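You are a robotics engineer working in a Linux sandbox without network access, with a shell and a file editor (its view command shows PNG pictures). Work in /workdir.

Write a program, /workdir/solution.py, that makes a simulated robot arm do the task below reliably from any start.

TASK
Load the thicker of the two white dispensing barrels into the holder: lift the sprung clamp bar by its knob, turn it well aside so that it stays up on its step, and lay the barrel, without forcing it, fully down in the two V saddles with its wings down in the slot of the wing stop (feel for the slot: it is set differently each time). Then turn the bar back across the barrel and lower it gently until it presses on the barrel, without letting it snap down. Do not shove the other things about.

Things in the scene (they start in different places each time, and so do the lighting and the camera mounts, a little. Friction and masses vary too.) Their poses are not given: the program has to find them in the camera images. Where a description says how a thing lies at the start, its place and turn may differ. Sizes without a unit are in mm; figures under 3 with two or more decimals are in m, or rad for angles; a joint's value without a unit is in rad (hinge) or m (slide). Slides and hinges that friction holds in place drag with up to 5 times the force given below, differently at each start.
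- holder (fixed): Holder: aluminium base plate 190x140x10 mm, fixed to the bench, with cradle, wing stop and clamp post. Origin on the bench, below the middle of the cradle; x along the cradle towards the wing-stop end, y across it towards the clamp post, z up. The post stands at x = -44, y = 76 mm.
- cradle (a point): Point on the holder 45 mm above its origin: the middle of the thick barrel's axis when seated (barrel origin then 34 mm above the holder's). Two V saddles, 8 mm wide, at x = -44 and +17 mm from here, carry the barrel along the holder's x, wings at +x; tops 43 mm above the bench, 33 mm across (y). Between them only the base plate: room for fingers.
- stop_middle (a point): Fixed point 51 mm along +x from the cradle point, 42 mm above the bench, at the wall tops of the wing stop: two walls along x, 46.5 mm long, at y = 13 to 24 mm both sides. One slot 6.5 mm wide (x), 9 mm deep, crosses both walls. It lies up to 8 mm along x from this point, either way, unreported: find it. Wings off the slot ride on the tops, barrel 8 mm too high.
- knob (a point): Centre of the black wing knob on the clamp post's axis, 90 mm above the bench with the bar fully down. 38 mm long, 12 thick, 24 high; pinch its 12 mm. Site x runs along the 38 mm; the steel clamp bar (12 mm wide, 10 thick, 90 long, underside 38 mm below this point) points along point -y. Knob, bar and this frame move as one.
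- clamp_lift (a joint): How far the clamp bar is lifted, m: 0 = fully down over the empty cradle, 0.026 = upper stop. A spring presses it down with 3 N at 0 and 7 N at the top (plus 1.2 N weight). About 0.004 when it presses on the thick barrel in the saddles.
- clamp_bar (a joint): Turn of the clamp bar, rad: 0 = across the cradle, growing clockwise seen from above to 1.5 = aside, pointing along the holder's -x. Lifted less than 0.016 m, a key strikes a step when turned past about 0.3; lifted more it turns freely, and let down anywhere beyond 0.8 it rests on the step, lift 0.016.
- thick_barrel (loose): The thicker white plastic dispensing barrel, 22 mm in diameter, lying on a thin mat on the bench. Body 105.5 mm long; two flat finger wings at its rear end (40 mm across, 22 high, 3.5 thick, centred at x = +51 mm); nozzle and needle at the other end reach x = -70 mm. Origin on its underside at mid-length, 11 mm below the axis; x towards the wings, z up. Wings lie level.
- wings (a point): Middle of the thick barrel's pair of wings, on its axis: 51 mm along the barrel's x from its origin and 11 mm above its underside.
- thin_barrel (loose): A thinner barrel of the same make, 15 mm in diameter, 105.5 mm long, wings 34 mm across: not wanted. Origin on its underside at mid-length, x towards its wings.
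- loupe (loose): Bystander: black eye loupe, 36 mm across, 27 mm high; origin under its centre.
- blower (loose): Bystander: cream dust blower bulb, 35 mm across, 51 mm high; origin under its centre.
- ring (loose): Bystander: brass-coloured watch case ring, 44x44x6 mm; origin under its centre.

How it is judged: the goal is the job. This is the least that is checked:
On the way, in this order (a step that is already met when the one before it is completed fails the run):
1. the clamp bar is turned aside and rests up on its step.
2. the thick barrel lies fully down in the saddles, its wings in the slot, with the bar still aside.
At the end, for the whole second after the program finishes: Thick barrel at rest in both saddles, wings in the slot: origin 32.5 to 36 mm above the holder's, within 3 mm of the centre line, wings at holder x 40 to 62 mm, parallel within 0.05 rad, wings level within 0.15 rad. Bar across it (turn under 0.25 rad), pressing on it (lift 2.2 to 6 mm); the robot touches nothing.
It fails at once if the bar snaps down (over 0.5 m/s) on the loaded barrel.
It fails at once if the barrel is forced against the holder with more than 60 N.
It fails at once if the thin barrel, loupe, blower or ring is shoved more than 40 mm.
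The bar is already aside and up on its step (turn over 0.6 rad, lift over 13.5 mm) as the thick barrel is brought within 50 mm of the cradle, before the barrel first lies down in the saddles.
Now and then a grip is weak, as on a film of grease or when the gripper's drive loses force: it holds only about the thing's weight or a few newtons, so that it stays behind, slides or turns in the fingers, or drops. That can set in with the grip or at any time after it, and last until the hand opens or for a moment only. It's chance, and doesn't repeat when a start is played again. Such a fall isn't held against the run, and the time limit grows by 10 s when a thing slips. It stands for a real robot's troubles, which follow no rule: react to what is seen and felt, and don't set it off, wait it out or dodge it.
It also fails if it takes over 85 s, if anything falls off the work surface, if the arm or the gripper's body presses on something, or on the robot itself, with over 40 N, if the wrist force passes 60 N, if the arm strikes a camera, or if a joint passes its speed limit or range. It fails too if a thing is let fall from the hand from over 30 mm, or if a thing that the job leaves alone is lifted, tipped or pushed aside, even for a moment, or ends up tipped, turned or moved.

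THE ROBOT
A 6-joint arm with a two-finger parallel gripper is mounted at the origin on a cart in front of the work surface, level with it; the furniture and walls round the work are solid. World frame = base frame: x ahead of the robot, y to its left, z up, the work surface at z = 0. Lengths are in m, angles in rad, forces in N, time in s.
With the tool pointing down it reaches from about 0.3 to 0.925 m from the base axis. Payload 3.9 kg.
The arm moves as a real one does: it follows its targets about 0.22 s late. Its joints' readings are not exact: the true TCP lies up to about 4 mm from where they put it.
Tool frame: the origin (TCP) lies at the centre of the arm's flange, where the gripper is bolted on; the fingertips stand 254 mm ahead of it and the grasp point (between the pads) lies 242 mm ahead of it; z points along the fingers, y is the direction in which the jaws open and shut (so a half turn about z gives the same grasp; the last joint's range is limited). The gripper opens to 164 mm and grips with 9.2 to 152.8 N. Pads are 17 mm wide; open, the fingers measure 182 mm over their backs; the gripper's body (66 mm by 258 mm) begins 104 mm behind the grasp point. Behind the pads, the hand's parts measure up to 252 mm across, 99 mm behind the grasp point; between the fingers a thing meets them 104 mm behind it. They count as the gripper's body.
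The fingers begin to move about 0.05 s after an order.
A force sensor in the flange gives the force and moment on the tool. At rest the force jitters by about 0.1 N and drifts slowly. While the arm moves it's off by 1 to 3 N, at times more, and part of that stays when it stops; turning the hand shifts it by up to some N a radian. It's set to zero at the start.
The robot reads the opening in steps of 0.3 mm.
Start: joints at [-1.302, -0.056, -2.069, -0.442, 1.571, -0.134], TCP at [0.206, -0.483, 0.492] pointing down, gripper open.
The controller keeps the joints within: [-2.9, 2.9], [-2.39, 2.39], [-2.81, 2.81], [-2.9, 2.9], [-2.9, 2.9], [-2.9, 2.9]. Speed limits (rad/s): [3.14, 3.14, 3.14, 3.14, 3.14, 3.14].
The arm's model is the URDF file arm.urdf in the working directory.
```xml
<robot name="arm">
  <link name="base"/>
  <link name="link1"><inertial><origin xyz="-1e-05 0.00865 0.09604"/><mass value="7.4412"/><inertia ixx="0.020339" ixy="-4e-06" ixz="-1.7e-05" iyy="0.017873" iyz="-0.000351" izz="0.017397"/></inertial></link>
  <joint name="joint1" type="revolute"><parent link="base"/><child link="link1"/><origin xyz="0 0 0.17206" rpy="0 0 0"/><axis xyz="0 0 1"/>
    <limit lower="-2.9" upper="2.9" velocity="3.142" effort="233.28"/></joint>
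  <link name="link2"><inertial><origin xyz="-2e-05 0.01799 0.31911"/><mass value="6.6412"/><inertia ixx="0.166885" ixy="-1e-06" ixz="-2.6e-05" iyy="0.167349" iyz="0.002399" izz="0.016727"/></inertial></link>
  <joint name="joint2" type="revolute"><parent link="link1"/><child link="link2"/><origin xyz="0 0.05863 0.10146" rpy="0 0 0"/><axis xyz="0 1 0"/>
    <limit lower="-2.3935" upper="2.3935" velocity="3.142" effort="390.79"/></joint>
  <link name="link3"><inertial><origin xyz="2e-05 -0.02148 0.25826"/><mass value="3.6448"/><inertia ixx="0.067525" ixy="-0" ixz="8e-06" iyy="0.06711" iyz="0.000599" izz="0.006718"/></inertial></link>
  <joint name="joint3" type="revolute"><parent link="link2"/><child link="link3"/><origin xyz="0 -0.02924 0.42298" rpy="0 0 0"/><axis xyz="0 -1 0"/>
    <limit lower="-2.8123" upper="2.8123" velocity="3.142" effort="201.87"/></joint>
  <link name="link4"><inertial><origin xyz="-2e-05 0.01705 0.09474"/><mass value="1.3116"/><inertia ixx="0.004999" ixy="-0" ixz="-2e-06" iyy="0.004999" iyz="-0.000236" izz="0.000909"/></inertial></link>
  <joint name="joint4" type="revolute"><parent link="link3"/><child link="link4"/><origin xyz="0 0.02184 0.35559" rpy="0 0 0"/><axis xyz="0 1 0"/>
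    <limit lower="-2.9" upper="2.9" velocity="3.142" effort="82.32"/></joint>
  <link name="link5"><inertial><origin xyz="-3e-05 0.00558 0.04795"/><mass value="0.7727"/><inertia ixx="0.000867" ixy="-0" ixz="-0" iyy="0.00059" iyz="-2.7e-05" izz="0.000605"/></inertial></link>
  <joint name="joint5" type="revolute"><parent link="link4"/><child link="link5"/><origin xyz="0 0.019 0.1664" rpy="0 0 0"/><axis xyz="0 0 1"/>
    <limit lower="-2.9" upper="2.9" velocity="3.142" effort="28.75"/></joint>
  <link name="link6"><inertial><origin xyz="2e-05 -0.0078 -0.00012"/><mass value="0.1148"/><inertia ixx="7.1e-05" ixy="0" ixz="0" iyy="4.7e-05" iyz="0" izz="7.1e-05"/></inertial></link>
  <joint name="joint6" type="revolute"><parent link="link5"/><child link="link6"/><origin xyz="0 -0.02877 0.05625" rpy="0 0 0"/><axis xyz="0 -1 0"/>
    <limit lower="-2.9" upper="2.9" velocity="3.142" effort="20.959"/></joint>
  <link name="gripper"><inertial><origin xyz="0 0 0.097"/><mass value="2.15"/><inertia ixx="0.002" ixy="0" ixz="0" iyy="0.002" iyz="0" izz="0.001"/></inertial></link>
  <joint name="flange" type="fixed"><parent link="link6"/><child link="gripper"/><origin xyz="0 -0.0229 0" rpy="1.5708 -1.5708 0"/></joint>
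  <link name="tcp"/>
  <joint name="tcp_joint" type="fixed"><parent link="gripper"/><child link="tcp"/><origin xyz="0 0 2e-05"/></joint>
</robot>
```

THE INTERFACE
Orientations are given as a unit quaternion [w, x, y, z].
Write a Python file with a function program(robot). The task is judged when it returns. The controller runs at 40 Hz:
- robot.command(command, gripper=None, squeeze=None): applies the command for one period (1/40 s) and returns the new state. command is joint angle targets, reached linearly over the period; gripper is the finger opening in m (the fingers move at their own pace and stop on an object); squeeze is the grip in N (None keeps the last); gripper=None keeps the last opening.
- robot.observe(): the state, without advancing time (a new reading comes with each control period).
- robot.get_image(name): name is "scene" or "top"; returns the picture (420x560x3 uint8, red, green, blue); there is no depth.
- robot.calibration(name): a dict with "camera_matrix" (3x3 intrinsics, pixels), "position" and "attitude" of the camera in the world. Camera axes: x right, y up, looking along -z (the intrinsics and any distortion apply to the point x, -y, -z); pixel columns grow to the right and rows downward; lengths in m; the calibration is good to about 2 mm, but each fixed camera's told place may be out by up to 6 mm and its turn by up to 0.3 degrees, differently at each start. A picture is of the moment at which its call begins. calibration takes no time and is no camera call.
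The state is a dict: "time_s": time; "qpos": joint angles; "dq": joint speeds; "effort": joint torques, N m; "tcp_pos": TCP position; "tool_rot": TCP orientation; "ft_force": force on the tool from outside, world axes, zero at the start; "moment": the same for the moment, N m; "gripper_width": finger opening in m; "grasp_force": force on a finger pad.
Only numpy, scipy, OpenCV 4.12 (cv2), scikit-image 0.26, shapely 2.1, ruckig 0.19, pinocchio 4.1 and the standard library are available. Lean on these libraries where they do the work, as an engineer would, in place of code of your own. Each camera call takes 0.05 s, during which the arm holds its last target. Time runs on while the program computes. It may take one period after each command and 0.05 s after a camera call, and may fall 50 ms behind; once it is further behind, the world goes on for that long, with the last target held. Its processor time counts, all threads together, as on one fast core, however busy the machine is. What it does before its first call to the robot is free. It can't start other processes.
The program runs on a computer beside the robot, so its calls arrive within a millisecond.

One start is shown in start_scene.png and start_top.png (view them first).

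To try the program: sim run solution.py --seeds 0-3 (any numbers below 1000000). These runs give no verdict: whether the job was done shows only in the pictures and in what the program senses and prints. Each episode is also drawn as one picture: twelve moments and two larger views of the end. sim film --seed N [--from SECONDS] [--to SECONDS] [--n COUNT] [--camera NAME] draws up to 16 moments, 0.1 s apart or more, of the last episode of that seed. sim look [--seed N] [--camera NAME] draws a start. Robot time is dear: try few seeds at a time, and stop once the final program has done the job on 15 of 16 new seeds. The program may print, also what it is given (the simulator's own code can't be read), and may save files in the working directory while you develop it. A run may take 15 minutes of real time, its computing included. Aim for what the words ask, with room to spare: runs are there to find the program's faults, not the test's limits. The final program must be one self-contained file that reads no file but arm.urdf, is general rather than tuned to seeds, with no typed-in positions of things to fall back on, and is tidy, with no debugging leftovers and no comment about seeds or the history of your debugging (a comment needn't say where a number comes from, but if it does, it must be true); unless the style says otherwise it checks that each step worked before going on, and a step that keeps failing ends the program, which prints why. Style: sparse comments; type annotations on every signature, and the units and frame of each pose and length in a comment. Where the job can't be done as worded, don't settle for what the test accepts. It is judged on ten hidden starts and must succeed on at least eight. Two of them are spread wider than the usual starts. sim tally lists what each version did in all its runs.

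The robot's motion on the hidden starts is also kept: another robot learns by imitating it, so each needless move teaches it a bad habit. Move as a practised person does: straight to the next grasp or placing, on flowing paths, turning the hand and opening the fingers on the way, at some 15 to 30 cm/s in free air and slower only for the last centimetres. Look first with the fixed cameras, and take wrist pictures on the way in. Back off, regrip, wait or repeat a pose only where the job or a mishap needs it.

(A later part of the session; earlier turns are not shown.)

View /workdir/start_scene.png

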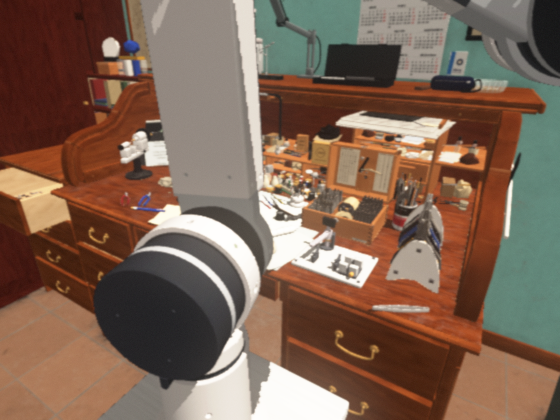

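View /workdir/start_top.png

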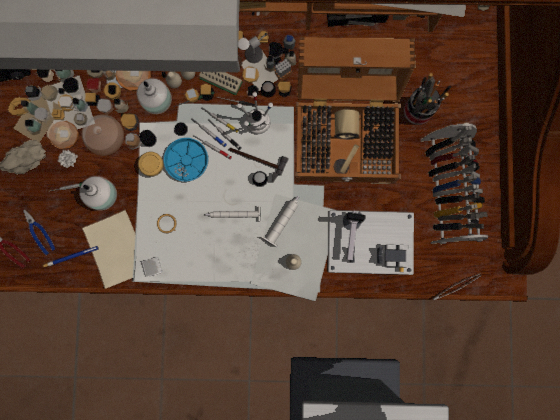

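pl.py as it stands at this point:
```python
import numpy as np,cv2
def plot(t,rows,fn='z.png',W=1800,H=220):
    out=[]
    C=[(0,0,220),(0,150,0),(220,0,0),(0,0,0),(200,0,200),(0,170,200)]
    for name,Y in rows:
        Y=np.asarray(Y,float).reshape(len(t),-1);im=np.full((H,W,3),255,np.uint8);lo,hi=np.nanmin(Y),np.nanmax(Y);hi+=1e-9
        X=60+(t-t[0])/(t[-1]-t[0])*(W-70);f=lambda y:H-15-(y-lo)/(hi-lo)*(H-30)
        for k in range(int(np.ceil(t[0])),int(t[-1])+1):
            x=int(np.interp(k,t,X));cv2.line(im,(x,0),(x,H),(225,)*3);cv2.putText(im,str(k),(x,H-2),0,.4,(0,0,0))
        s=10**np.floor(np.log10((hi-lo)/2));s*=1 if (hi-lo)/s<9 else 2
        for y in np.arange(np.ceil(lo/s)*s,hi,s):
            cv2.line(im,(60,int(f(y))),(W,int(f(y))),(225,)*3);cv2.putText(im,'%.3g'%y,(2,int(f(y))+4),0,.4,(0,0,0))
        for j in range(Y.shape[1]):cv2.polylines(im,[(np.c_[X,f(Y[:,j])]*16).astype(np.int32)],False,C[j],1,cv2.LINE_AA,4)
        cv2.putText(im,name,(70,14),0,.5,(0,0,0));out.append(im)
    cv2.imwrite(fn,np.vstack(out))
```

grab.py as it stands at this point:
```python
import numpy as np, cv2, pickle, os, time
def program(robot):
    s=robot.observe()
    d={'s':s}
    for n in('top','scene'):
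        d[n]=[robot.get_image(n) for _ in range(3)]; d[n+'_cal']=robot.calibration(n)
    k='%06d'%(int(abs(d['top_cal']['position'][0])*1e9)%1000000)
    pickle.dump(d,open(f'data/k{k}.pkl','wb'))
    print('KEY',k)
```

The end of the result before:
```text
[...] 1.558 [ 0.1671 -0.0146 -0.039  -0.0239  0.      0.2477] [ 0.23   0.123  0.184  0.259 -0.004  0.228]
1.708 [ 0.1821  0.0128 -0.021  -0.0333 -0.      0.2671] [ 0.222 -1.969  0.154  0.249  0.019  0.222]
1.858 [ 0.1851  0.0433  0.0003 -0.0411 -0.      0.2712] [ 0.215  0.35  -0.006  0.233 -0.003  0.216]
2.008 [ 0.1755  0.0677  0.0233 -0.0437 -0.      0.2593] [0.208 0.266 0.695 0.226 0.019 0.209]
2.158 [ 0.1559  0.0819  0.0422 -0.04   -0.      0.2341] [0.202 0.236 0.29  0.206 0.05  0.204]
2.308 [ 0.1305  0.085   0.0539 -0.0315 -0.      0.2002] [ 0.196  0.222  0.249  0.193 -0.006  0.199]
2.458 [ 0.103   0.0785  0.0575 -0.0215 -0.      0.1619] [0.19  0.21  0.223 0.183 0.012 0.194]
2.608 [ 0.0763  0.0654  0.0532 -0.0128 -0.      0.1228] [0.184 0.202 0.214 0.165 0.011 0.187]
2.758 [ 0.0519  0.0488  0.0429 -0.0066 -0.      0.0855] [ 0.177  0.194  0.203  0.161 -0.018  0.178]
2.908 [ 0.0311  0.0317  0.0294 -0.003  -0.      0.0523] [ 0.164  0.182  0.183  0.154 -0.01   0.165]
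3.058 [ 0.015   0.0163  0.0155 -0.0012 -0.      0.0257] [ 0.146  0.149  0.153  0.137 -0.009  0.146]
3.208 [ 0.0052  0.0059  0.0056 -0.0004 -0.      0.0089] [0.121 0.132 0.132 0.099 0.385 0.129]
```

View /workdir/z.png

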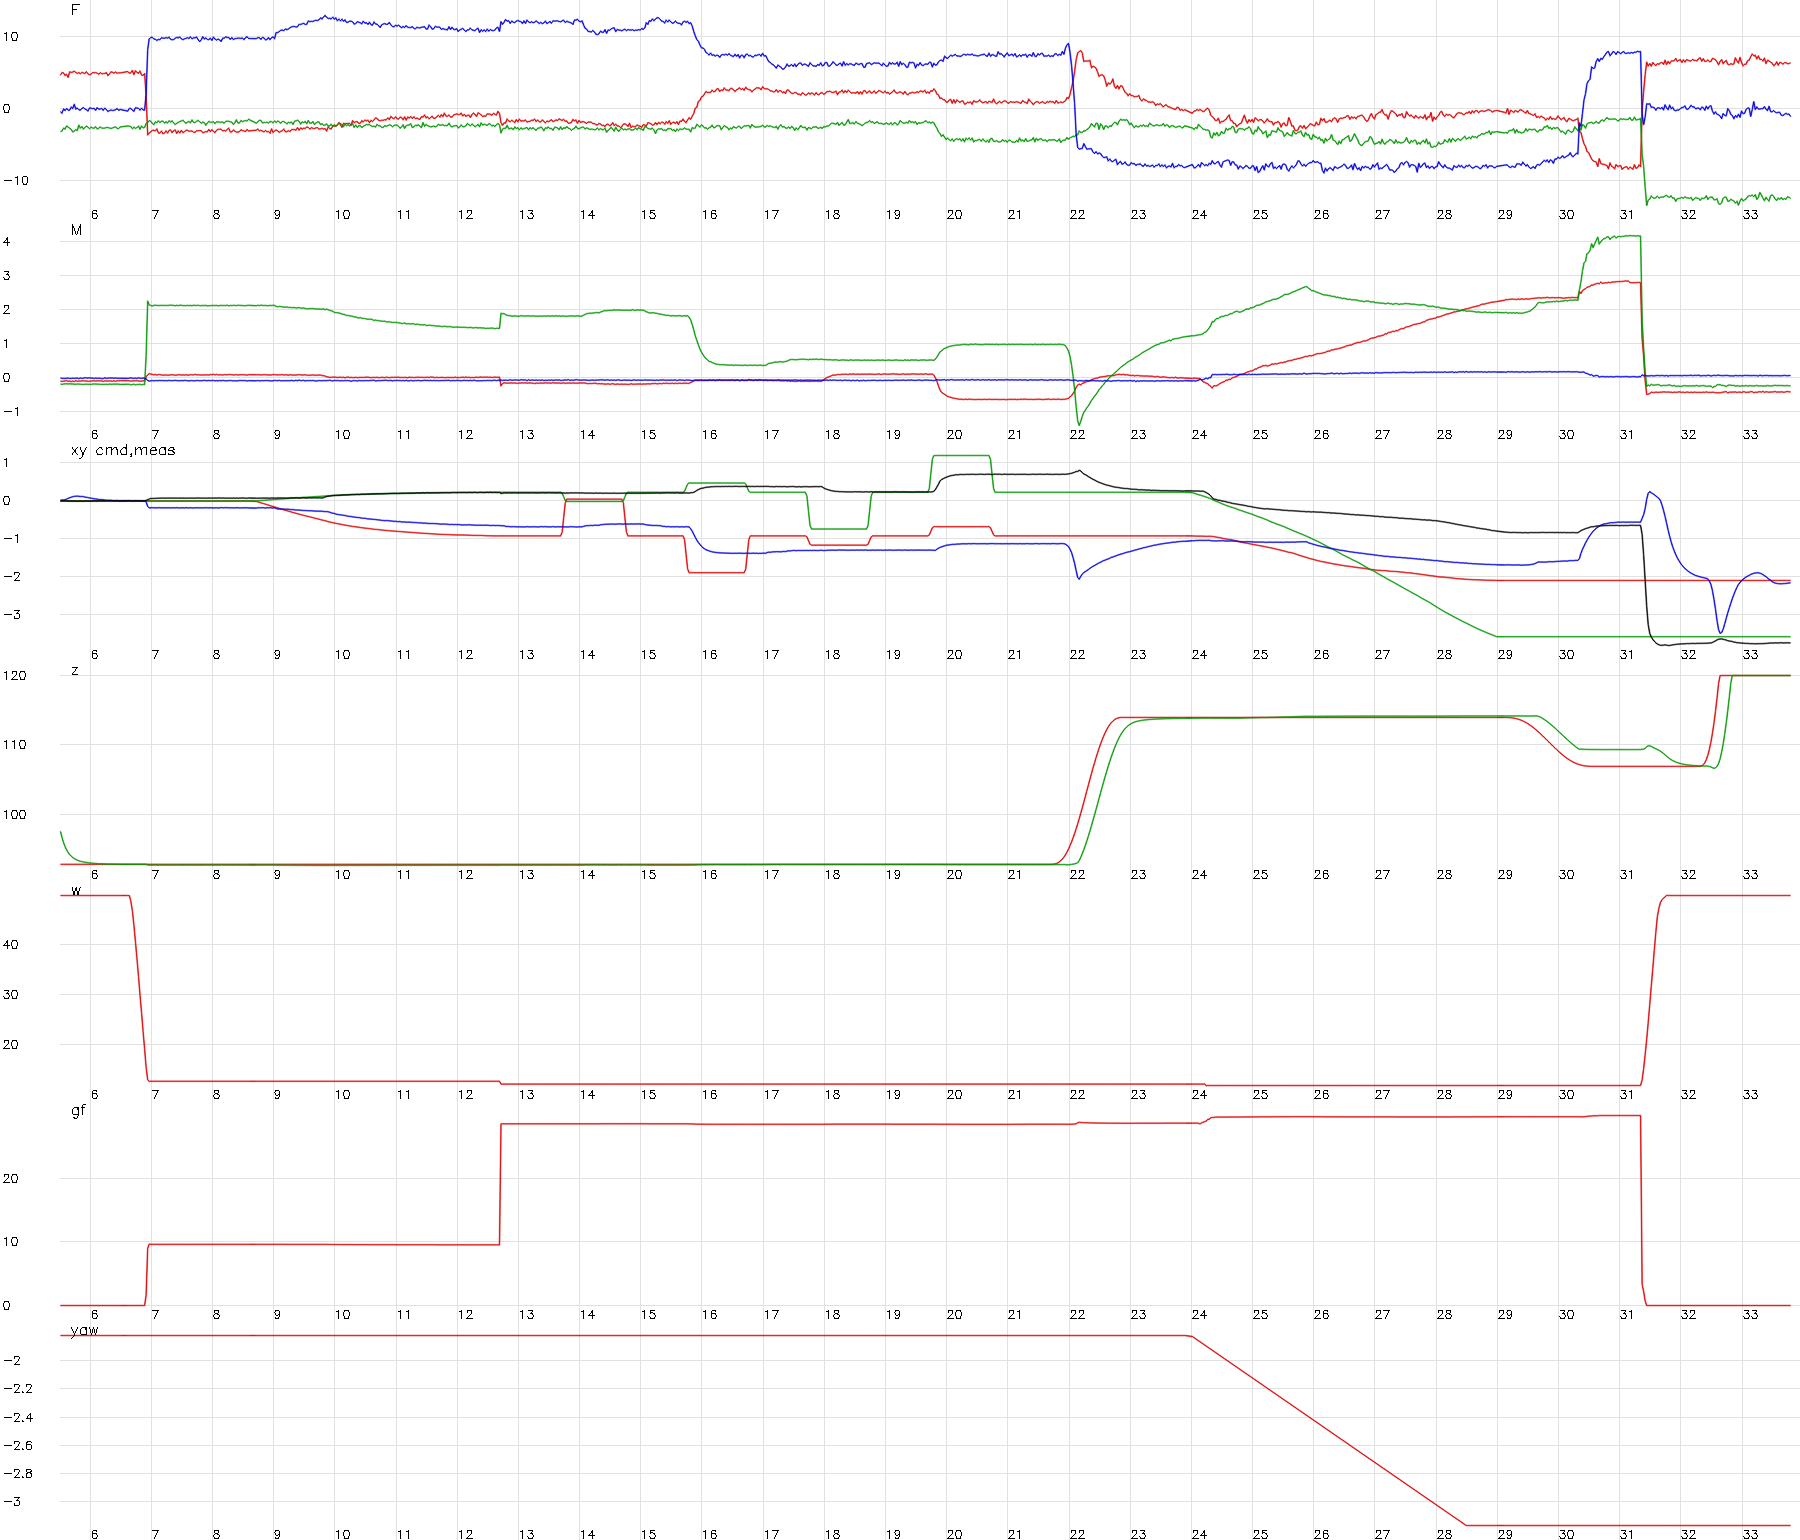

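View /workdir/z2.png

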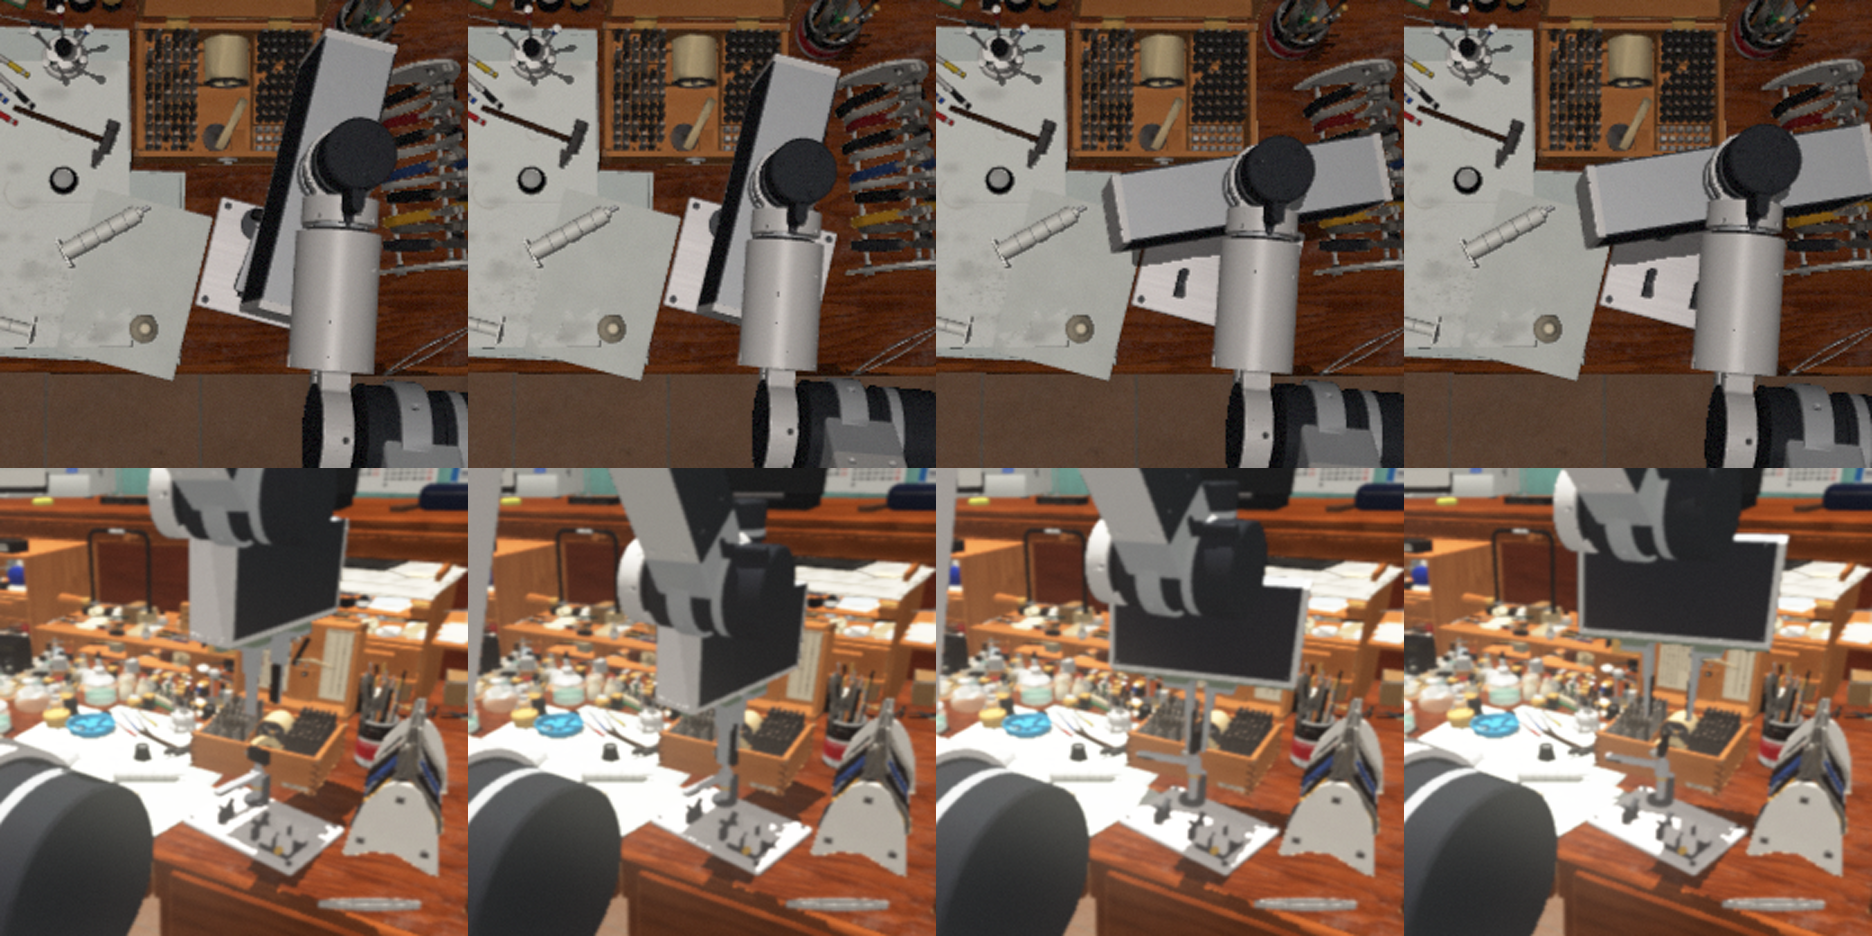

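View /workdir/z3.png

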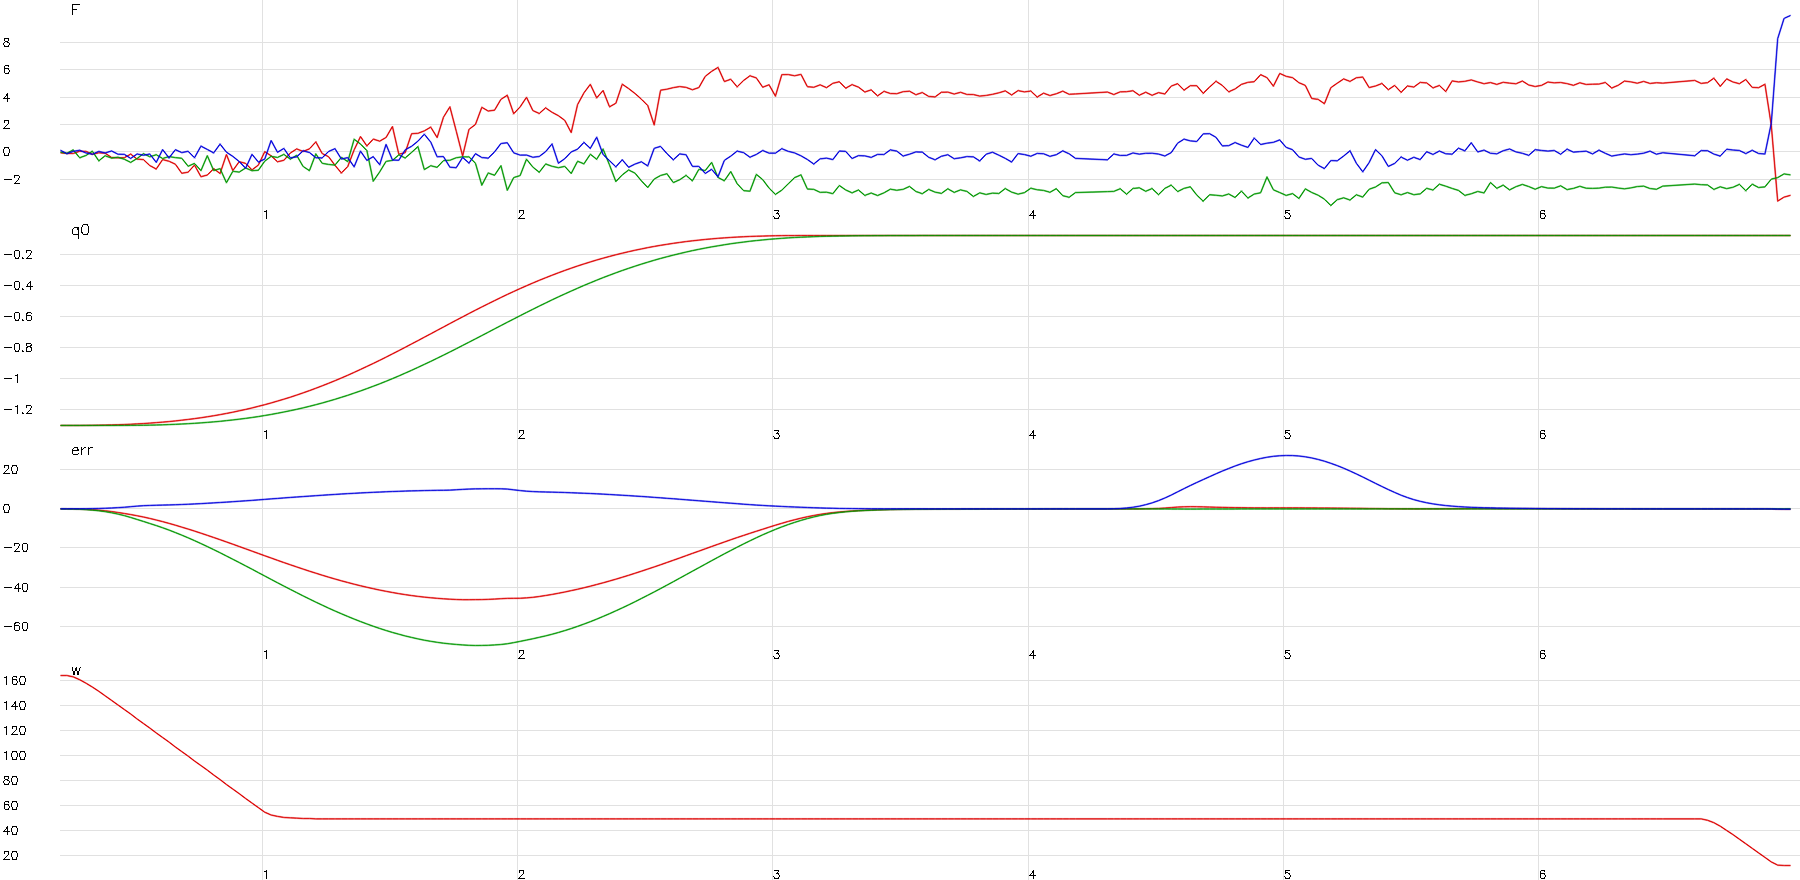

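```bash
cd /workdir; sed -i '/^DEBUG=0/d' p_head.py; sed -i '/if DEBUG/d' p_vis.py
cat >> p_vis.py <<'E'


def find_barrel(view: View, floor_under: Callable[[Pose], float]) -> Pose:
    """Axis frame of the thick barrel, x towards its wings. `floor_under` gives the height it lies at (m)."""
    fits = []
    for strip in strip_candidates(view, MAT_TOP + THICK / 2, 8):
        floor = floor_under(strip)
        thick, pose = fit_barrel(view, strip, THICK, floor)
        thin, _ = fit_barrel(view, strip, THIN, floor)
        if thick > 2.9:
            fits.append((thick - 0.4 * thin, pose))
    if not fits:
        raise Failure("the thick barrel is not to be seen")
    return max(fits, key=lambda fit: fit[0])[1]
E
cat >> p_head.py <<'E'
MAT_TOP = 0.001

# Clamp: lifts in m, turns in rad.
KNOB_THICKNESS = 0.012
LIFT_ON_BARREL, LIFT_ON_STEP, LIFT_CLEAR, LIFT_TOP = 0.004, 0.016, 0.021, 0.026
TURN_ACROSS = 0.04
BAR_REACH = 0.090

# Robot.
PERIOD = 0.025
GRASP_REACH = 0.242  # flange to grasp point, m
WRIST_LIMIT = 2.8
FAST, BRISK, SLOW, CREEP = 0.28, 0.16, 0.04, 0.012  # m/s
TURN_RATE = 1.5  # rad/s
UP = np.array([0.0, 0.0, 1.0, 0.0, 0.0])  # as a hand pose, see Arm
ATTEMPTS = 4
E
cat > p_arm.py <<'E'


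def hand_pose(point: Array, yaw: float, lean: float = 0.0) -> Array:
    return np.r_[point, yaw, lean]


def at_height(pose: Array, z: float) -> Array:
    return pose + UP * (z - pose[2])


def plan(start: Array, legs: Sequence[tuple[Array, float]], blend: float = 0.45,
         turn_rate: float = TURN_RATE) -> Array:
    """Hand poses, one a period, through (pose, speed in m/s) legs with corners rounded over `blend` s."""
    poses = np.array([start] + [pose for pose, _ in legs])
    spans = [max(np.linalg.norm(d[:3]) / speed, abs(d[3]) / turn_rate, 1e-6)
             for d, (_, speed) in zip(np.diff(poses, axis=0), legs)]
    times = np.r_[0, np.cumsum(spans)]
    half = round(blend / PERIOD / 2)
    ticks = np.arange(1 - half, np.ceil(times[-1] / PERIOD) + half) * PERIOD
    corners = np.stack([np.interp(ticks, times, column) for column in poses.T], axis=1)
    window = np.hanning(2 * half + 1)
    return ndimage.convolve1d(corners, window / window.sum(), axis=0, mode="nearest")


class Arm:
    """Cartesian control of the downward-pointing hand.

    A hand pose is [x, y, z, yaw, lean]: the grasp point in the world (m), the heading of the tool's x axis,
    and a small tilt about that axis which raises the hand's left end (rad).
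    """

    YIELD_RATE = 0.0005  # m/s per N

    def __init__(self, robot: Any) -> None:
        self.robot = robot
        self.model = pin.buildModelFromUrdf("arm.urdf")
        self.data = self.model.createData()
        self.tcp = self.model.getFrameId("tcp")
        self.loads: list[Array] = []
        self.zero = np.zeros(4)
        self.pose = np.zeros(5)
        self.state = robot.observe()
        self.joints = np.array(self.state["qpos"])
        self.pose[3] = self.joints[0] - self.joints[5]
        self.sense(self.state)
        self.target = self.pose.copy()
        self.opening, self.squeeze = self.width, 10.0

    def sense(self, state: dict[str, Any]) -> None:
        self.state = state
        axes = Rotation.from_quat(state["tool_rot"], scalar_first=True).as_matrix()
        yaw = self.pose[3] + wrap(np.arctan2(axes[1, 0], axes[0, 0]) - self.pose[3])
        self.pose = hand_pose(state["tcp_pos"] + GRASP_REACH * axes[:, 2], yaw, -np.arcsin(axes[2, 1]))
        self.width = float(state["gripper_width"])
        # Turning the hand upsets the sideways force readings far more than the moments.
        mx, my, mz = state["moment"]
        self.loads.append(np.array([-my / GRASP_REACH, mx / GRASP_REACH, state["ft_force"][2], mz]))

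    def load(self, periods: int = 3) -> Array:
        """Mean force at the fingers (world axes, N) and moment about z (N m), since the last tare."""
        return np.mean(self.loads[-periods:], axis=0) - self.zero

    def tare(self) -> None:
        self.zero = np.mean(self.loads[-8:], axis=0)

    def solve(self, pose: Array) -> Array:
        attitude = Rotation.from_euler("ZX", [pose[3], np.pi + pose[4]]).as_matrix()
        flange = pose[:3] - GRASP_REACH * attitude[:, 2]
        joints = self.joints.copy()
        for _ in range(10):
            pin.framesForwardKinematics(self.model, self.data, joints)
            now = self.data.oMf[self.tcp]
            error = np.r_[flange - now.translation, pin.log3(attitude @ now.rotation.T)]
            if np.abs(error).max() < 1e-6:
                return joints
            jacobian = pin.computeFrameJacobian(self.model, self.data, joints, self.tcp, pin.LOCAL_WORLD_ALIGNED)
            joints += np.linalg.solve(jacobian, error)
        raise Failure("a pose is out of reach")

    def step(self, pose: Array) -> None:
        self.target, self.joints = pose.copy(), self.solve(pose)
        self.sense(self.robot.command(self.joints, self.opening, self.squeeze))

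    def follow(self, path: Array, until: Callable[[], bool] | None = None, yielding: Array | None = None) -> bool:
        """Runs along a path, giving way to sideways force along the `yielding` world axes (rows).

        Returns True if `until` cut it short.
        """
        given = np.zeros(5)
        for pose in path:
            if yielding is not None:
                given[:3] += yielding.T @ yielding @ self.load(2)[:3] * self.YIELD_RATE * PERIOD
            self.step(pose + given)
            if until is not None and until():
                return True
        return False

    def hold(self, seconds: float, until: Callable[[], bool] | None = None, yielding: Array | None = None) -> bool:
        return self.follow(np.tile(self.target, (round(seconds / PERIOD), 1)), until, yielding)

    def move(self, legs: Sequence[tuple[Array, float]], until: Callable[[], bool] | None = None,
             yielding: Array | None = None, blend: float = 0.45, turn_rate: float = TURN_RATE,
             settle: float = 0.25) -> bool:
        """Follows planned legs and gives the arm `settle` s to catch up. Returns True if cut short."""
        return (self.follow(plan(self.target, legs, blend, turn_rate), until, yielding)
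                or self.hold(settle, until, yielding))

    def stay_at_height(self, offset: float = 0.0) -> None:
        """Takes back the lead that the target has over the hand, leaving `offset` (m, up)."""
        self.target = at_height(self.target, self.pose[2] + offset)

    def grip(self, opening: float, squeeze: float | None = None) -> None:
        self.opening = opening
        self.squeeze = self.squeeze if squeeze is None else squeeze

    def let_go(self, opening: float) -> None:
        held = self.width
        self.grip(opening)
        self.hold(0.6, until=lambda: self.width > min(held + 0.004, opening - 0.001))

    def look(self) -> View:
        return View([self.robot.get_image("top") for _ in range(2)], self.robot.calibration("top"))


def wrist_fits(point: Array, yaw: float) -> bool:
    """Whether the last joint can give the hand this yaw (rad) at a world point (m)."""
    shoulder_offset = 0.0415
    base_turn = np.arctan2(point[1], point[0]) - np.arcsin(shoulder_offset / np.hypot(point[0], point[1]))
    return abs(base_turn - yaw) < WRIST_LIMIT


def half_turns(yaw: float) -> Array:
    return wrap(yaw, np.pi) + np.pi * np.arange(-2, 3)
E
cat > p_task.py <<'E'


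LEVEL = np.eye(3)[:2]


class Clamp:
    """Works the clamp bar by its knob."""

    GRIP_ABOVE = 0.002  # grasp point over the knob's centre, m

    def __init__(self, arm: Arm, holder: Pose) -> None:
        self.arm, self.holder = arm, holder
        self.turn, self.lift = 0.0, 0.0
        self.across_yaw = 0.0  # hand yaw that goes with turn 0, rad
        self.felt: list[Array] = []  # hand poses while the knob was held
        self.located = False

    def grasp_pose(self) -> Array:
        point = self.holder.to_world(KNOB + [0, 0, self.lift + self.GRIP_ABOVE])
        return hand_pose(point, self.across_yaw - self.turn)

    def reach(self, goal: float, opening: float, rise_to: float, pass_at: float) -> None:
        """Brings the open fingers round the knob, rising first to `rise_to`, then on to `pass_at` (z, m)."""
        arm = self.arm
        post = self.holder.to_world(KNOB)
        self.across_yaw = min((yaw for yaw in half_turns(self.holder.yaw)
                               if wrist_fits(post, yaw - self.turn) and wrist_fits(post, yaw - goal)),
                              key=lambda yaw: abs(yaw - self.turn - arm.target[3]))
        grasp = self.grasp_pose()
        arm.grip(opening)
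        arm.move([(at_height(arm.target, max(rise_to, arm.target[2])), BRISK), (at_height(grasp, pass_at), FAST),
                  (grasp + UP * 0.028, BRISK), (grasp, 2 * SLOW)], settle=0.3)

    def pinch(self) -> bool:
        """Closes lightly, centres the hand on the knob from the first finger's touch, then squeezes."""
        arm = self.arm
        arm.tare()
        arm.grip(0.0, 10.0)
        jaw = heading(arm.target[3] + np.pi / 2)
        for _ in range(round(2.5 / PERIOD)):
            slack = (arm.width - KNOB_THICKNESS) / 2
            if slack < 0.0008:
                break
            push = arm.load(2)[:3] @ jaw
            shift = 0.0
            if abs(push) > 4:
                shift = (arm.pose - arm.target)[:3] @ jaw + np.sign(push) * slack
            arm.step(arm.target + hand_pose(jaw * np.clip(shift, -SLOW * PERIOD, SLOW * PERIOD), 0))
        arm.grip(0.0, 45.0)
        arm.hold(0.2, yielding=LEVEL)
        return self.held()

    def held(self) -> bool:
        return abs(self.arm.width - KNOB_THICKNESS) < 0.002

    def raise_bar(self, lift_known: bool) -> bool:
        """Lifts the bar clear of the step; from an unknown lift, by way of the upper stop."""
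        arm = self.arm
        self.down_z = arm.pose[2] - self.lift  # hand height that goes with lift 0, m
        goal = self.down_z + LIFT_CLEAR if lift_known else arm.pose[2] + LIFT_TOP + 0.002
        stopped = arm.move([(at_height(arm.target, goal), SLOW if lift_known else 1.5 * CREEP)],
                           until=lambda: arm.load()[2] < -13, yielding=LEVEL, blend=0.3)
        if stopped:
            self.down_z = arm.pose[2] - LIFT_TOP
            arm.stay_at_height()
            arm.move([(at_height(arm.target, self.down_z + LIFT_CLEAR), SLOW)], yielding=LEVEL, blend=0.3)
        return self.held() and (stopped or lift_known) and arm.load(5)[2] < -5.5

    def turn_bar(self, goal: float) -> bool:
        """Turns the lifted bar, letting the post guide the hand. Stops if the bar sinks or is blocked."""
        arm = self.arm

        def trouble() -> bool:
            if not self.held():
                return True
            self.turn = self.across_yaw - arm.pose[3]
            self.felt.append(arm.pose)
            return arm.load()[2] - arm.load(20)[2] > 3 or abs(arm.load()[3]) > 0.7

        end = hand_pose(arm.target[:3], self.across_yaw - goal)
        return not arm.move([(end, SLOW)], until=trouble, yielding=LEVEL, turn_rate=0.9)

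    def lower_bar(self, rest: float) -> float:
        """Lets the bar down until the spring's pull is gone. Returns the lift there, m."""
        arm = self.arm
        pull = arm.load(6)[2]
        near = at_height(arm.target, min(self.down_z + rest + 0.005, arm.target[2]))
        arm.move([(near, 0.75 * SLOW), (at_height(near, self.down_z - 0.003), CREEP)],
                 until=lambda: arm.load()[2] > pull + 6, yielding=LEVEL, blend=0.3)
        arm.stay_at_height()
        return float(arm.pose[2] - self.down_z)

    def correct_holder(self) -> Array:
        """Moves the holder to where the post was felt, as the jaws' mid-planes cross there. Returns the shift, m."""
        felt = np.array(self.felt)
        jaws = np.c_[-np.sin(felt[:, 3]), np.cos(felt[:, 3])]
        misses = np.sum(jaws * (felt[:, :2] - self.holder.to_world(KNOB)[:2]), axis=1)
        shift = np.r_[np.linalg.lstsq(jaws, misses, rcond=0.05)[0], 0]
        self.holder.origin = self.holder.origin + shift
        return shift

    def swing(self, goal: float, rest: float, opening: float) -> None:
        """With the fingers round the knob: lifts the bar, turns it to `goal` (rad) and lets it down at `rest` (m)."""
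        arm = self.arm
        lift_known = True
        for _ in range(ATTEMPTS):
            if not self.pinch():
                trouble = "the knob is not between the fingers"
            elif not self.raise_bar(lift_known):
                trouble = "the knob slipped as it was lifted"
                self.lower_bar(self.lift)
            elif not self.turn_bar(goal):
                trouble = "the bar slipped or was blocked as it was turned"
                lift_known = False
                arm.target[3] = arm.pose[3]
                self.lower_bar(LIFT_ON_STEP)
            else:
                self.lift = self.lower_bar(rest)
                print('DBG rest',self.lift,arm.state['time_s'])
                if self.held() and (abs(self.lift - rest) < 0.0025 or rest == LIFT_ON_STEP):
                    self.lift = rest
                    arm.let_go(opening)
                    return
                trouble = f"the bar came to rest at a lift of {self.lift * 1000:.1f} mm"
                lift_known = False
            print(f"{trouble}; gripping again")
            arm.let_go(0.040)
            self.lift = LIFT_ON_STEP if self.turn > 0.8 else self.lift if lift_known else 0.008
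            again = hand_pose(np.r_[arm.target[:2], self.grasp_pose()[2]], self.grasp_pose()[3])
            arm.move([(again, 2 * SLOW)], settle=0.35)
        raise Failure(trouble)


def bar_line(holder: Pose, turn: float) -> Array:
    """World points along the clamp bar's middle, m."""
    along = np.linspace(0, BAR_REACH, 10)[:, None] * [-np.sin(turn), -np.cos(turn), 0]
    return holder.to_world(KNOB + along)


def gap(points: Array, others: Array) -> Array:
    """Least distance seen from above between each set of points (..., n, 3) and `others` (m, 3), m."""
    return np.linalg.norm(points[..., None, :2] - others[:, :2], axis=-1).min(axis=(-1, -2))


# Outline of the held barrel with the fingers round it, barrel frame, m.
LOAD_OUTLINE = np.array([[-0.070, 0, 0], [WINGS_X, -0.020, 0], [WINGS_X, 0.020, 0]]
                        + [[x, y, 0] for x in np.linspace(-0.052, 0.052, 9) for y in (-0.011, 0.011)]
                        + [[x, y, 0] for x in (-0.020, -0.005, 0.010) for y in (-0.026, 0.026)])


def choose_aside(holder: Pose, barrel: Pose) -> float:
    """The widest turn of the bar (rad) that leaves room to lift the barrel."""
    outline = barrel.to_world(LOAD_OUTLINE)
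    return float(max(np.linspace(1.38, 1.02, 7), key=lambda turn: min(gap(outline, bar_line(holder, turn)), 0.020)))


class Loader:
    """Takes the barrel from where it lies and seats it in the holder."""

    GRIP_ABOVE = 0.006  # grasp point over the barrel's axis, m
    OPENING = 0.033

    def __init__(self, arm: Arm, holder: Pose, slot_x: float, bar_turn: float) -> None:
        self.arm, self.holder, self.slot_x, self.bar_turn = arm, holder, slot_x, bar_turn
        # As near the barrel's middle as keeps the fingers off the nearer saddle (barrel x, m).
        self.grip_x = min(0.0, WINGS_X - slot_x - 0.003)
        self.seat = np.zeros(5)  # hand pose at which the held barrel is seated

    def held(self) -> bool:
        return abs(self.arm.width - THICK) < 0.003

    def grasp_poses(self, barrel: Pose) -> tuple[Array, Array]:
        """Hand poses for taking and for seating the barrel, with the least turning."""
        take = barrel.to_world([self.grip_x, 0, self.GRIP_ABOVE])
        seat = self.holder.to_world([self.slot_x - WINGS_X + self.grip_x, 0, SEAT_Z + self.GRIP_ABOVE])
        swing = wrap(self.holder.yaw - barrel.yaw)
        now = self.arm.target[3]
        yaw, swing = min(((yaw, s) for yaw in half_turns(barrel.yaw) for s in swing + 2 * np.pi * np.arange(-1, 2)
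                          if wrist_fits(take, yaw) and wrist_fits(seat, yaw + s)),
                         key=lambda way: abs(way[0] - now) + abs(way[1]) + abs(way[0] + way[1] - now))
        # The hand's long body comes down to the height of the raised knob: lean it away if they would meet.
        knob = Pose(take, yaw).to_local(self.holder.to_world(KNOB))
        lean = 0.12 * np.sign(knob[1]) if abs(knob[0]) < 0.060 and abs(knob[1]) < 0.155 else 0.0
        return hand_pose(take, yaw, lean), hand_pose(seat, yaw + swing, lean)

    def take(self, barrel: Pose, rise_to: float) -> bool:
        arm = self.arm
        grasp, seat = self.grasp_poses(barrel)
        arm.grip(self.OPENING)
        over = at_height(grasp, max(grasp[2] + 0.05, 0.105))
        path = plan(arm.target, [(at_height(arm.target, max(rise_to, arm.target[2])), BRISK),
                                 (self.past_clamp(over), FAST), (over, FAST),
                                 (grasp + UP * 0.022, BRISK), (grasp, SLOW)])
        low = int(np.argmax(path[:, 2] < grasp[2] + 0.016))
        arm.follow(path[:low])
        arm.tare()

        def touched() -> bool:
            return arm.load(2)[2] > 5

        if arm.follow(path[low:], until=touched) or arm.hold(0.25, until=touched):
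            print('DBG touched',arm.pose-grasp)
            arm.stay_at_height(0.002)
            arm.hold(0.3)
            if arm.pose[2] > grasp[2] + 0.007:
                return False
        arm.grip(0.0, 15.0)
        arm.hold(0.6, until=lambda: arm.width < THICK + 0.001)
        arm.grip(0.0, 50.0)
        arm.hold(0.15)
        self.seat = seat + UP * (arm.pose[2] - grasp[2])
        return self.held()

    def past_clamp(self, over: Array) -> Array:
        """The pose on the way to `over` up to which the hand keeps above the knob."""
        start = at_height(self.arm.target, max(self.arm.target[2], ABOVE_KNOB))
        share = min(1.0, 0.06 / max(np.linalg.norm((over - start)[:2]), 1e-3))
        return at_height(start + share * (over - start), start[2])

    def carry_path(self) -> Array:
        """The lowest arch to just over the holder that clears the bystanders, the bar and the knob."""
        start, hover = self.arm.target, self.seat + UP * 0.016
        bar = bar_line(self.holder, self.bar_turn)
        outline = LOAD_OUTLINE - [self.grip_x, 0, 0]
        for height in np.arange(0.092, 0.17, 0.01):
            path = plan(start, [(at_height(start, height), BRISK), (at_height(hover, height), FAST),
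                                (hover, BRISK), (self.seat - UP * 0.004, CREEP)])
            swept = np.array([Pose(p[:3], p[3] - self.seat[3] + self.holder.yaw).to_world(outline) for p in path[::3]])
            underside = path[::3, 2] - self.GRIP_ABOVE - THICK / 2
            if not np.any((gap(swept, bar) < 0.016) & (underside < 0.090) & (underside > 0.035)
                          | (gap(swept, bar[:1]) < 0.032) & (underside < 0.128)):
                break
        return path

    def carry_and_seat(self) -> bool:
        arm = self.arm
        path = self.carry_path()
        creep = len(path) - int(np.argmax(path[::-1, 2] > self.seat[2] + 0.012))
        if arm.follow(path[:creep], until=lambda: not self.held()):
            return False
        arm.tare()
        arm.follow(path[creep:], until=self.pressing, yielding=self.across()) or arm.hold(0.3, until=self.pressing)
        arm.stay_at_height(-0.0005)
        print('DBG contact',self.height(),arm.state['time_s'])
        return self.feel_for_slot()

    def across(self) -> Array:
        return heading(self.holder.yaw + np.pi / 2)[None]

    def height(self) -> float:
        """How far the hand is above where it seats the barrel, m."""
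        return float(self.arm.pose[2] - self.seat[2])

    def pressing(self, force: float = 3.0) -> bool:
        return self.arm.load()[2] > force or not self.held()

    def press_down(self, force: float) -> bool:
        """Lowers the hand until it feels `force` (N). False if nothing resists at the seat's height."""
        arm = self.arm
        met = arm.move([(at_height(arm.target, self.seat[2] - 0.005), CREEP * 0.7)], until=lambda: self.pressing(force),
                       yielding=self.across(), blend=0.15)
        arm.stay_at_height(-0.0005)
        return met and self.held()

    def slide(self, to: float) -> bool:
        """Slides the wings along the wall tops under light pressure to `to` (m along the holder from the
        expected slot). True if they dip or catch on the way."""
        arm = self.arm
        along = heading(self.holder.yaw)
        sense = np.sign(to - (arm.target - self.seat)[:3] @ along)
        highest = self.height()
        while sense * (to - (arm.target - self.seat)[:3] @ along) > 0 and self.held():
            load = arm.load()[:3]
            highest = max(highest, self.height())
            if self.height() < highest - 0.002 or -sense * load @ along > 9:
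                arm.target[:3] += along * ((arm.pose - arm.target)[:3] @ along - sense * 0.0007)
                return True
            velocity = sense * 0.007 * along + arm.YIELD_RATE * (self.across()[0] * (self.across()[0] @ load))
            velocity[2] = 0.001 * np.clip(load[2] - 3.0, -4, 6)
            arm.step(arm.target + hand_pose(velocity * PERIOD, 0))
        return False

    def feel_for_slot(self) -> bool:
        for to in (0.0045, -0.0045, 0.008, -0.009, None):
            if self.height() < 0.004 and self.press_down(8.0) and self.height() < 0.002:
                print('DBG seated',self.height(),self.arm.state['time_s'])
                return True
            if to is None or not self.held() or self.height() < -0.003:
                break
            if self.slide(to):
                self.press_down(3.0)
            print('DBG slid',to,self.height(),self.arm.state['time_s'])
        return False


def program(robot: Any) -> None:
    arm = Arm(robot)
    try:
        view = arm.look()
        holder = find_holder(view)
        slot_x = guess_slot(view, holder)
        barrel = find_barrel(view, lambda _: MAT_TOP)
        aside = choose_aside(holder, barrel)

        clamp = Clamp(arm, holder)
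        clamp.reach(aside, 0.046, 0.0, 0.175)
        clamp.swing(aside, LIFT_ON_STEP, Loader.OPENING)
        shift = clamp.correct_holder()
        barrel.origin = barrel.origin + shift
        print('DBG shift',shift,'slot',slot_x,'aside',aside,'barrel',holder.to_local(barrel.origin),wrap(barrel.yaw-holder.yaw))

        loader = Loader(arm, holder, slot_x, clamp.turn)
        if not (loader.take(barrel, ABOVE_KNOB) and loader.carry_and_seat()):
            raise Failure("not seated")
        arm.let_go(0.030)

        clamp.reach(TURN_ACROSS, 0.030, 0.095, ABOVE_KNOB + 0.005)
        clamp.swing(TURN_ACROSS, LIFT_ON_BARREL, 0.030)
        arm.move([(arm.target + UP * 0.05, BRISK)])
        print("done: the barrel is seated and clamped")
    except Failure as failure:
        print(f"stopped: {failure}")
E
echo 'ABOVE_KNOB = 0.145  # grasp point height at which the fingertips clear the raised knob, m' >> p_head.py
cat > p_dbg.py <<'E'

_prog=program
def program(robot):
    import pickle
    L=[];IM=[]
    class W:
        def __getattr__(s,n): return getattr(robot,n)
        def get_image(s,n):
            i=robot.get_image(n);IM.append((robot.observe()['time_s'],n,i,robot.calibration(n)));return i
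        def command(s,q,g=None,f=None):
            r=robot.command(q,g,f);a=A[0];L.append(dict(r,x=a.target.copy(),zero=a.zero.copy()));return r
    A=[];oi=Arm.__init__
    def init(s,r): oi(s,r);A.append(s)
    Arm.__init__=init
    try:_prog(W())
    finally:
        k='%06d'%(int(abs(robot.calibration('top')['position'][0])*1e9)%1000000)
        pickle.dump((L,IM),open(f'data/k{k}.pkl','wb'));print('KEY',k)
E
cat > run.sh <<'E'
cat p_head.py p_vis.py p_arm.py p_task.py $2 p_dbg.py > dev.py
sim run dev.py --seeds $1 > r.log; grep -v -e KEY -e printed: r.log | sed 's/(forces smoothed.*limit)//'
python - <<'F'
import re,os
for s,k in re.findall(r'seed (\d+): .*?KEY (\d+)',open('r.log').read(),re.S):
    if os.path.exists(f'data/k{k}.pkl'): os.rename(f'data/k{k}.pkl',f'data/r{int(s)}.pkl')
F
E
cat > show.py <<'E'
import pickle,sys;from pl import *
from scipy.spatial.transform import Rotation as R
L,IM=pickle.load(open(f'data/r{sys.argv[1]}.pkl','rb'))
a,b=(map(float,sys.argv[2:4]) if len(sys.argv)>3 else (0,99))
L=[l for l in L if a<=l['time_s']<=b]
g=lambda k:np.array([l[k] for l in L]);t=g('time_s');x=g('x')
Rm=R.from_quat(g('tool_rot'),scalar_first=True).as_matrix();p=g('tcp_pos')+Rm[:,:,2]*.242
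M=g('moment');F=np.c_[-M[:,1]/.242,M[:,0]/.242,g('ft_force')[:,2],M[:,2]]-g('zero')
plot(t,[('F',F[:,:3]),('Mz',F[:,3]),('xy cmd,meas',(np.c_[x[:,:2],p[:,:2]]-np.tile(x[-1,:2],2))*1e3),('z',np.c_[x[:,2],p[:,2]]*1e3),('w,gf',np.c_[g('gripper_width')*1e3,g('grasp_force')].clip(0,60)),('yaw,q6',np.c_[x[:,3],g('qpos')[:,5]]),('v',np.linalg.norm(np.gradient(p,t,axis=0),axis=1))],H=190)
E
python - <<'E'
import pinocchio as pin,numpy as np
m=pin.buildModelFromUrdf('arm.urdf');d=m.createData();q=np.array([0,.3,-2.19,-.92,1.5708,0]);pin.framesForwardKinematics(m,d,q);print(d.oMf[m.getFrameId('tcp')])
E
bash run.sh 0-1
```

```text
  R =
           1 -3.66735e-06  0.000796327
-3.67321e-06           -1  7.34641e-06
 0.000796327 -7.34933e-06           -1
  p =  0.563339 0.0702302  0.343359

seed 0: ran (25.97 s, 0.68 s of it while the program computed)
  peaks : {'wrist_N': 28.16, 'joint_speed': 0.59}
    DBG rest 0.016264056556996198 9.075
    DBG shift [-0.00098737  0.00077331  0.        ] slot 0.05525000000000001 aside 1.38 barrel [-0.23265881  0.01594879  0.012     ] -2.3978395803661234
    DBG contact -0.0016018098616796955 16.475
    DBG seated -0.0017728105343603612 16.5
    DBG rest 0.0035262517409017508 23.55
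    done: the barrel is seated and clamped
seed 1: ran (28.24 s, 0.67 s of it while the program computed)
  peaks : {'wrist_N': 23.07, 'joint_speed': 0.62}
    DBG rest 0.015888133801440274 9.2917
    DBG shift [ 0.00467312 -0.00544692  0.        ] slot 0.0485 aside 1.38 barrel [-0.28168844  0.14288421  0.012     ] -1.6222028539223148
    DBG contact 0.005176057879671361 16.3667
    DBG slid 0.0045 0.004633052188698708 17.0167
    DBG slid -0.0045 -0.002080075306331572 18.7917
    DBG seated -0.002173786700025146 18.8167
    DBG rest 0.003983796173596912 25.8167
    done: the barrel is seated and clamped
seed 0 drawn, picture: /workdir/pics/film_21_0.png
seed 1 drawn, picture: /workdir/pics/film_21_1.png
2 run
```

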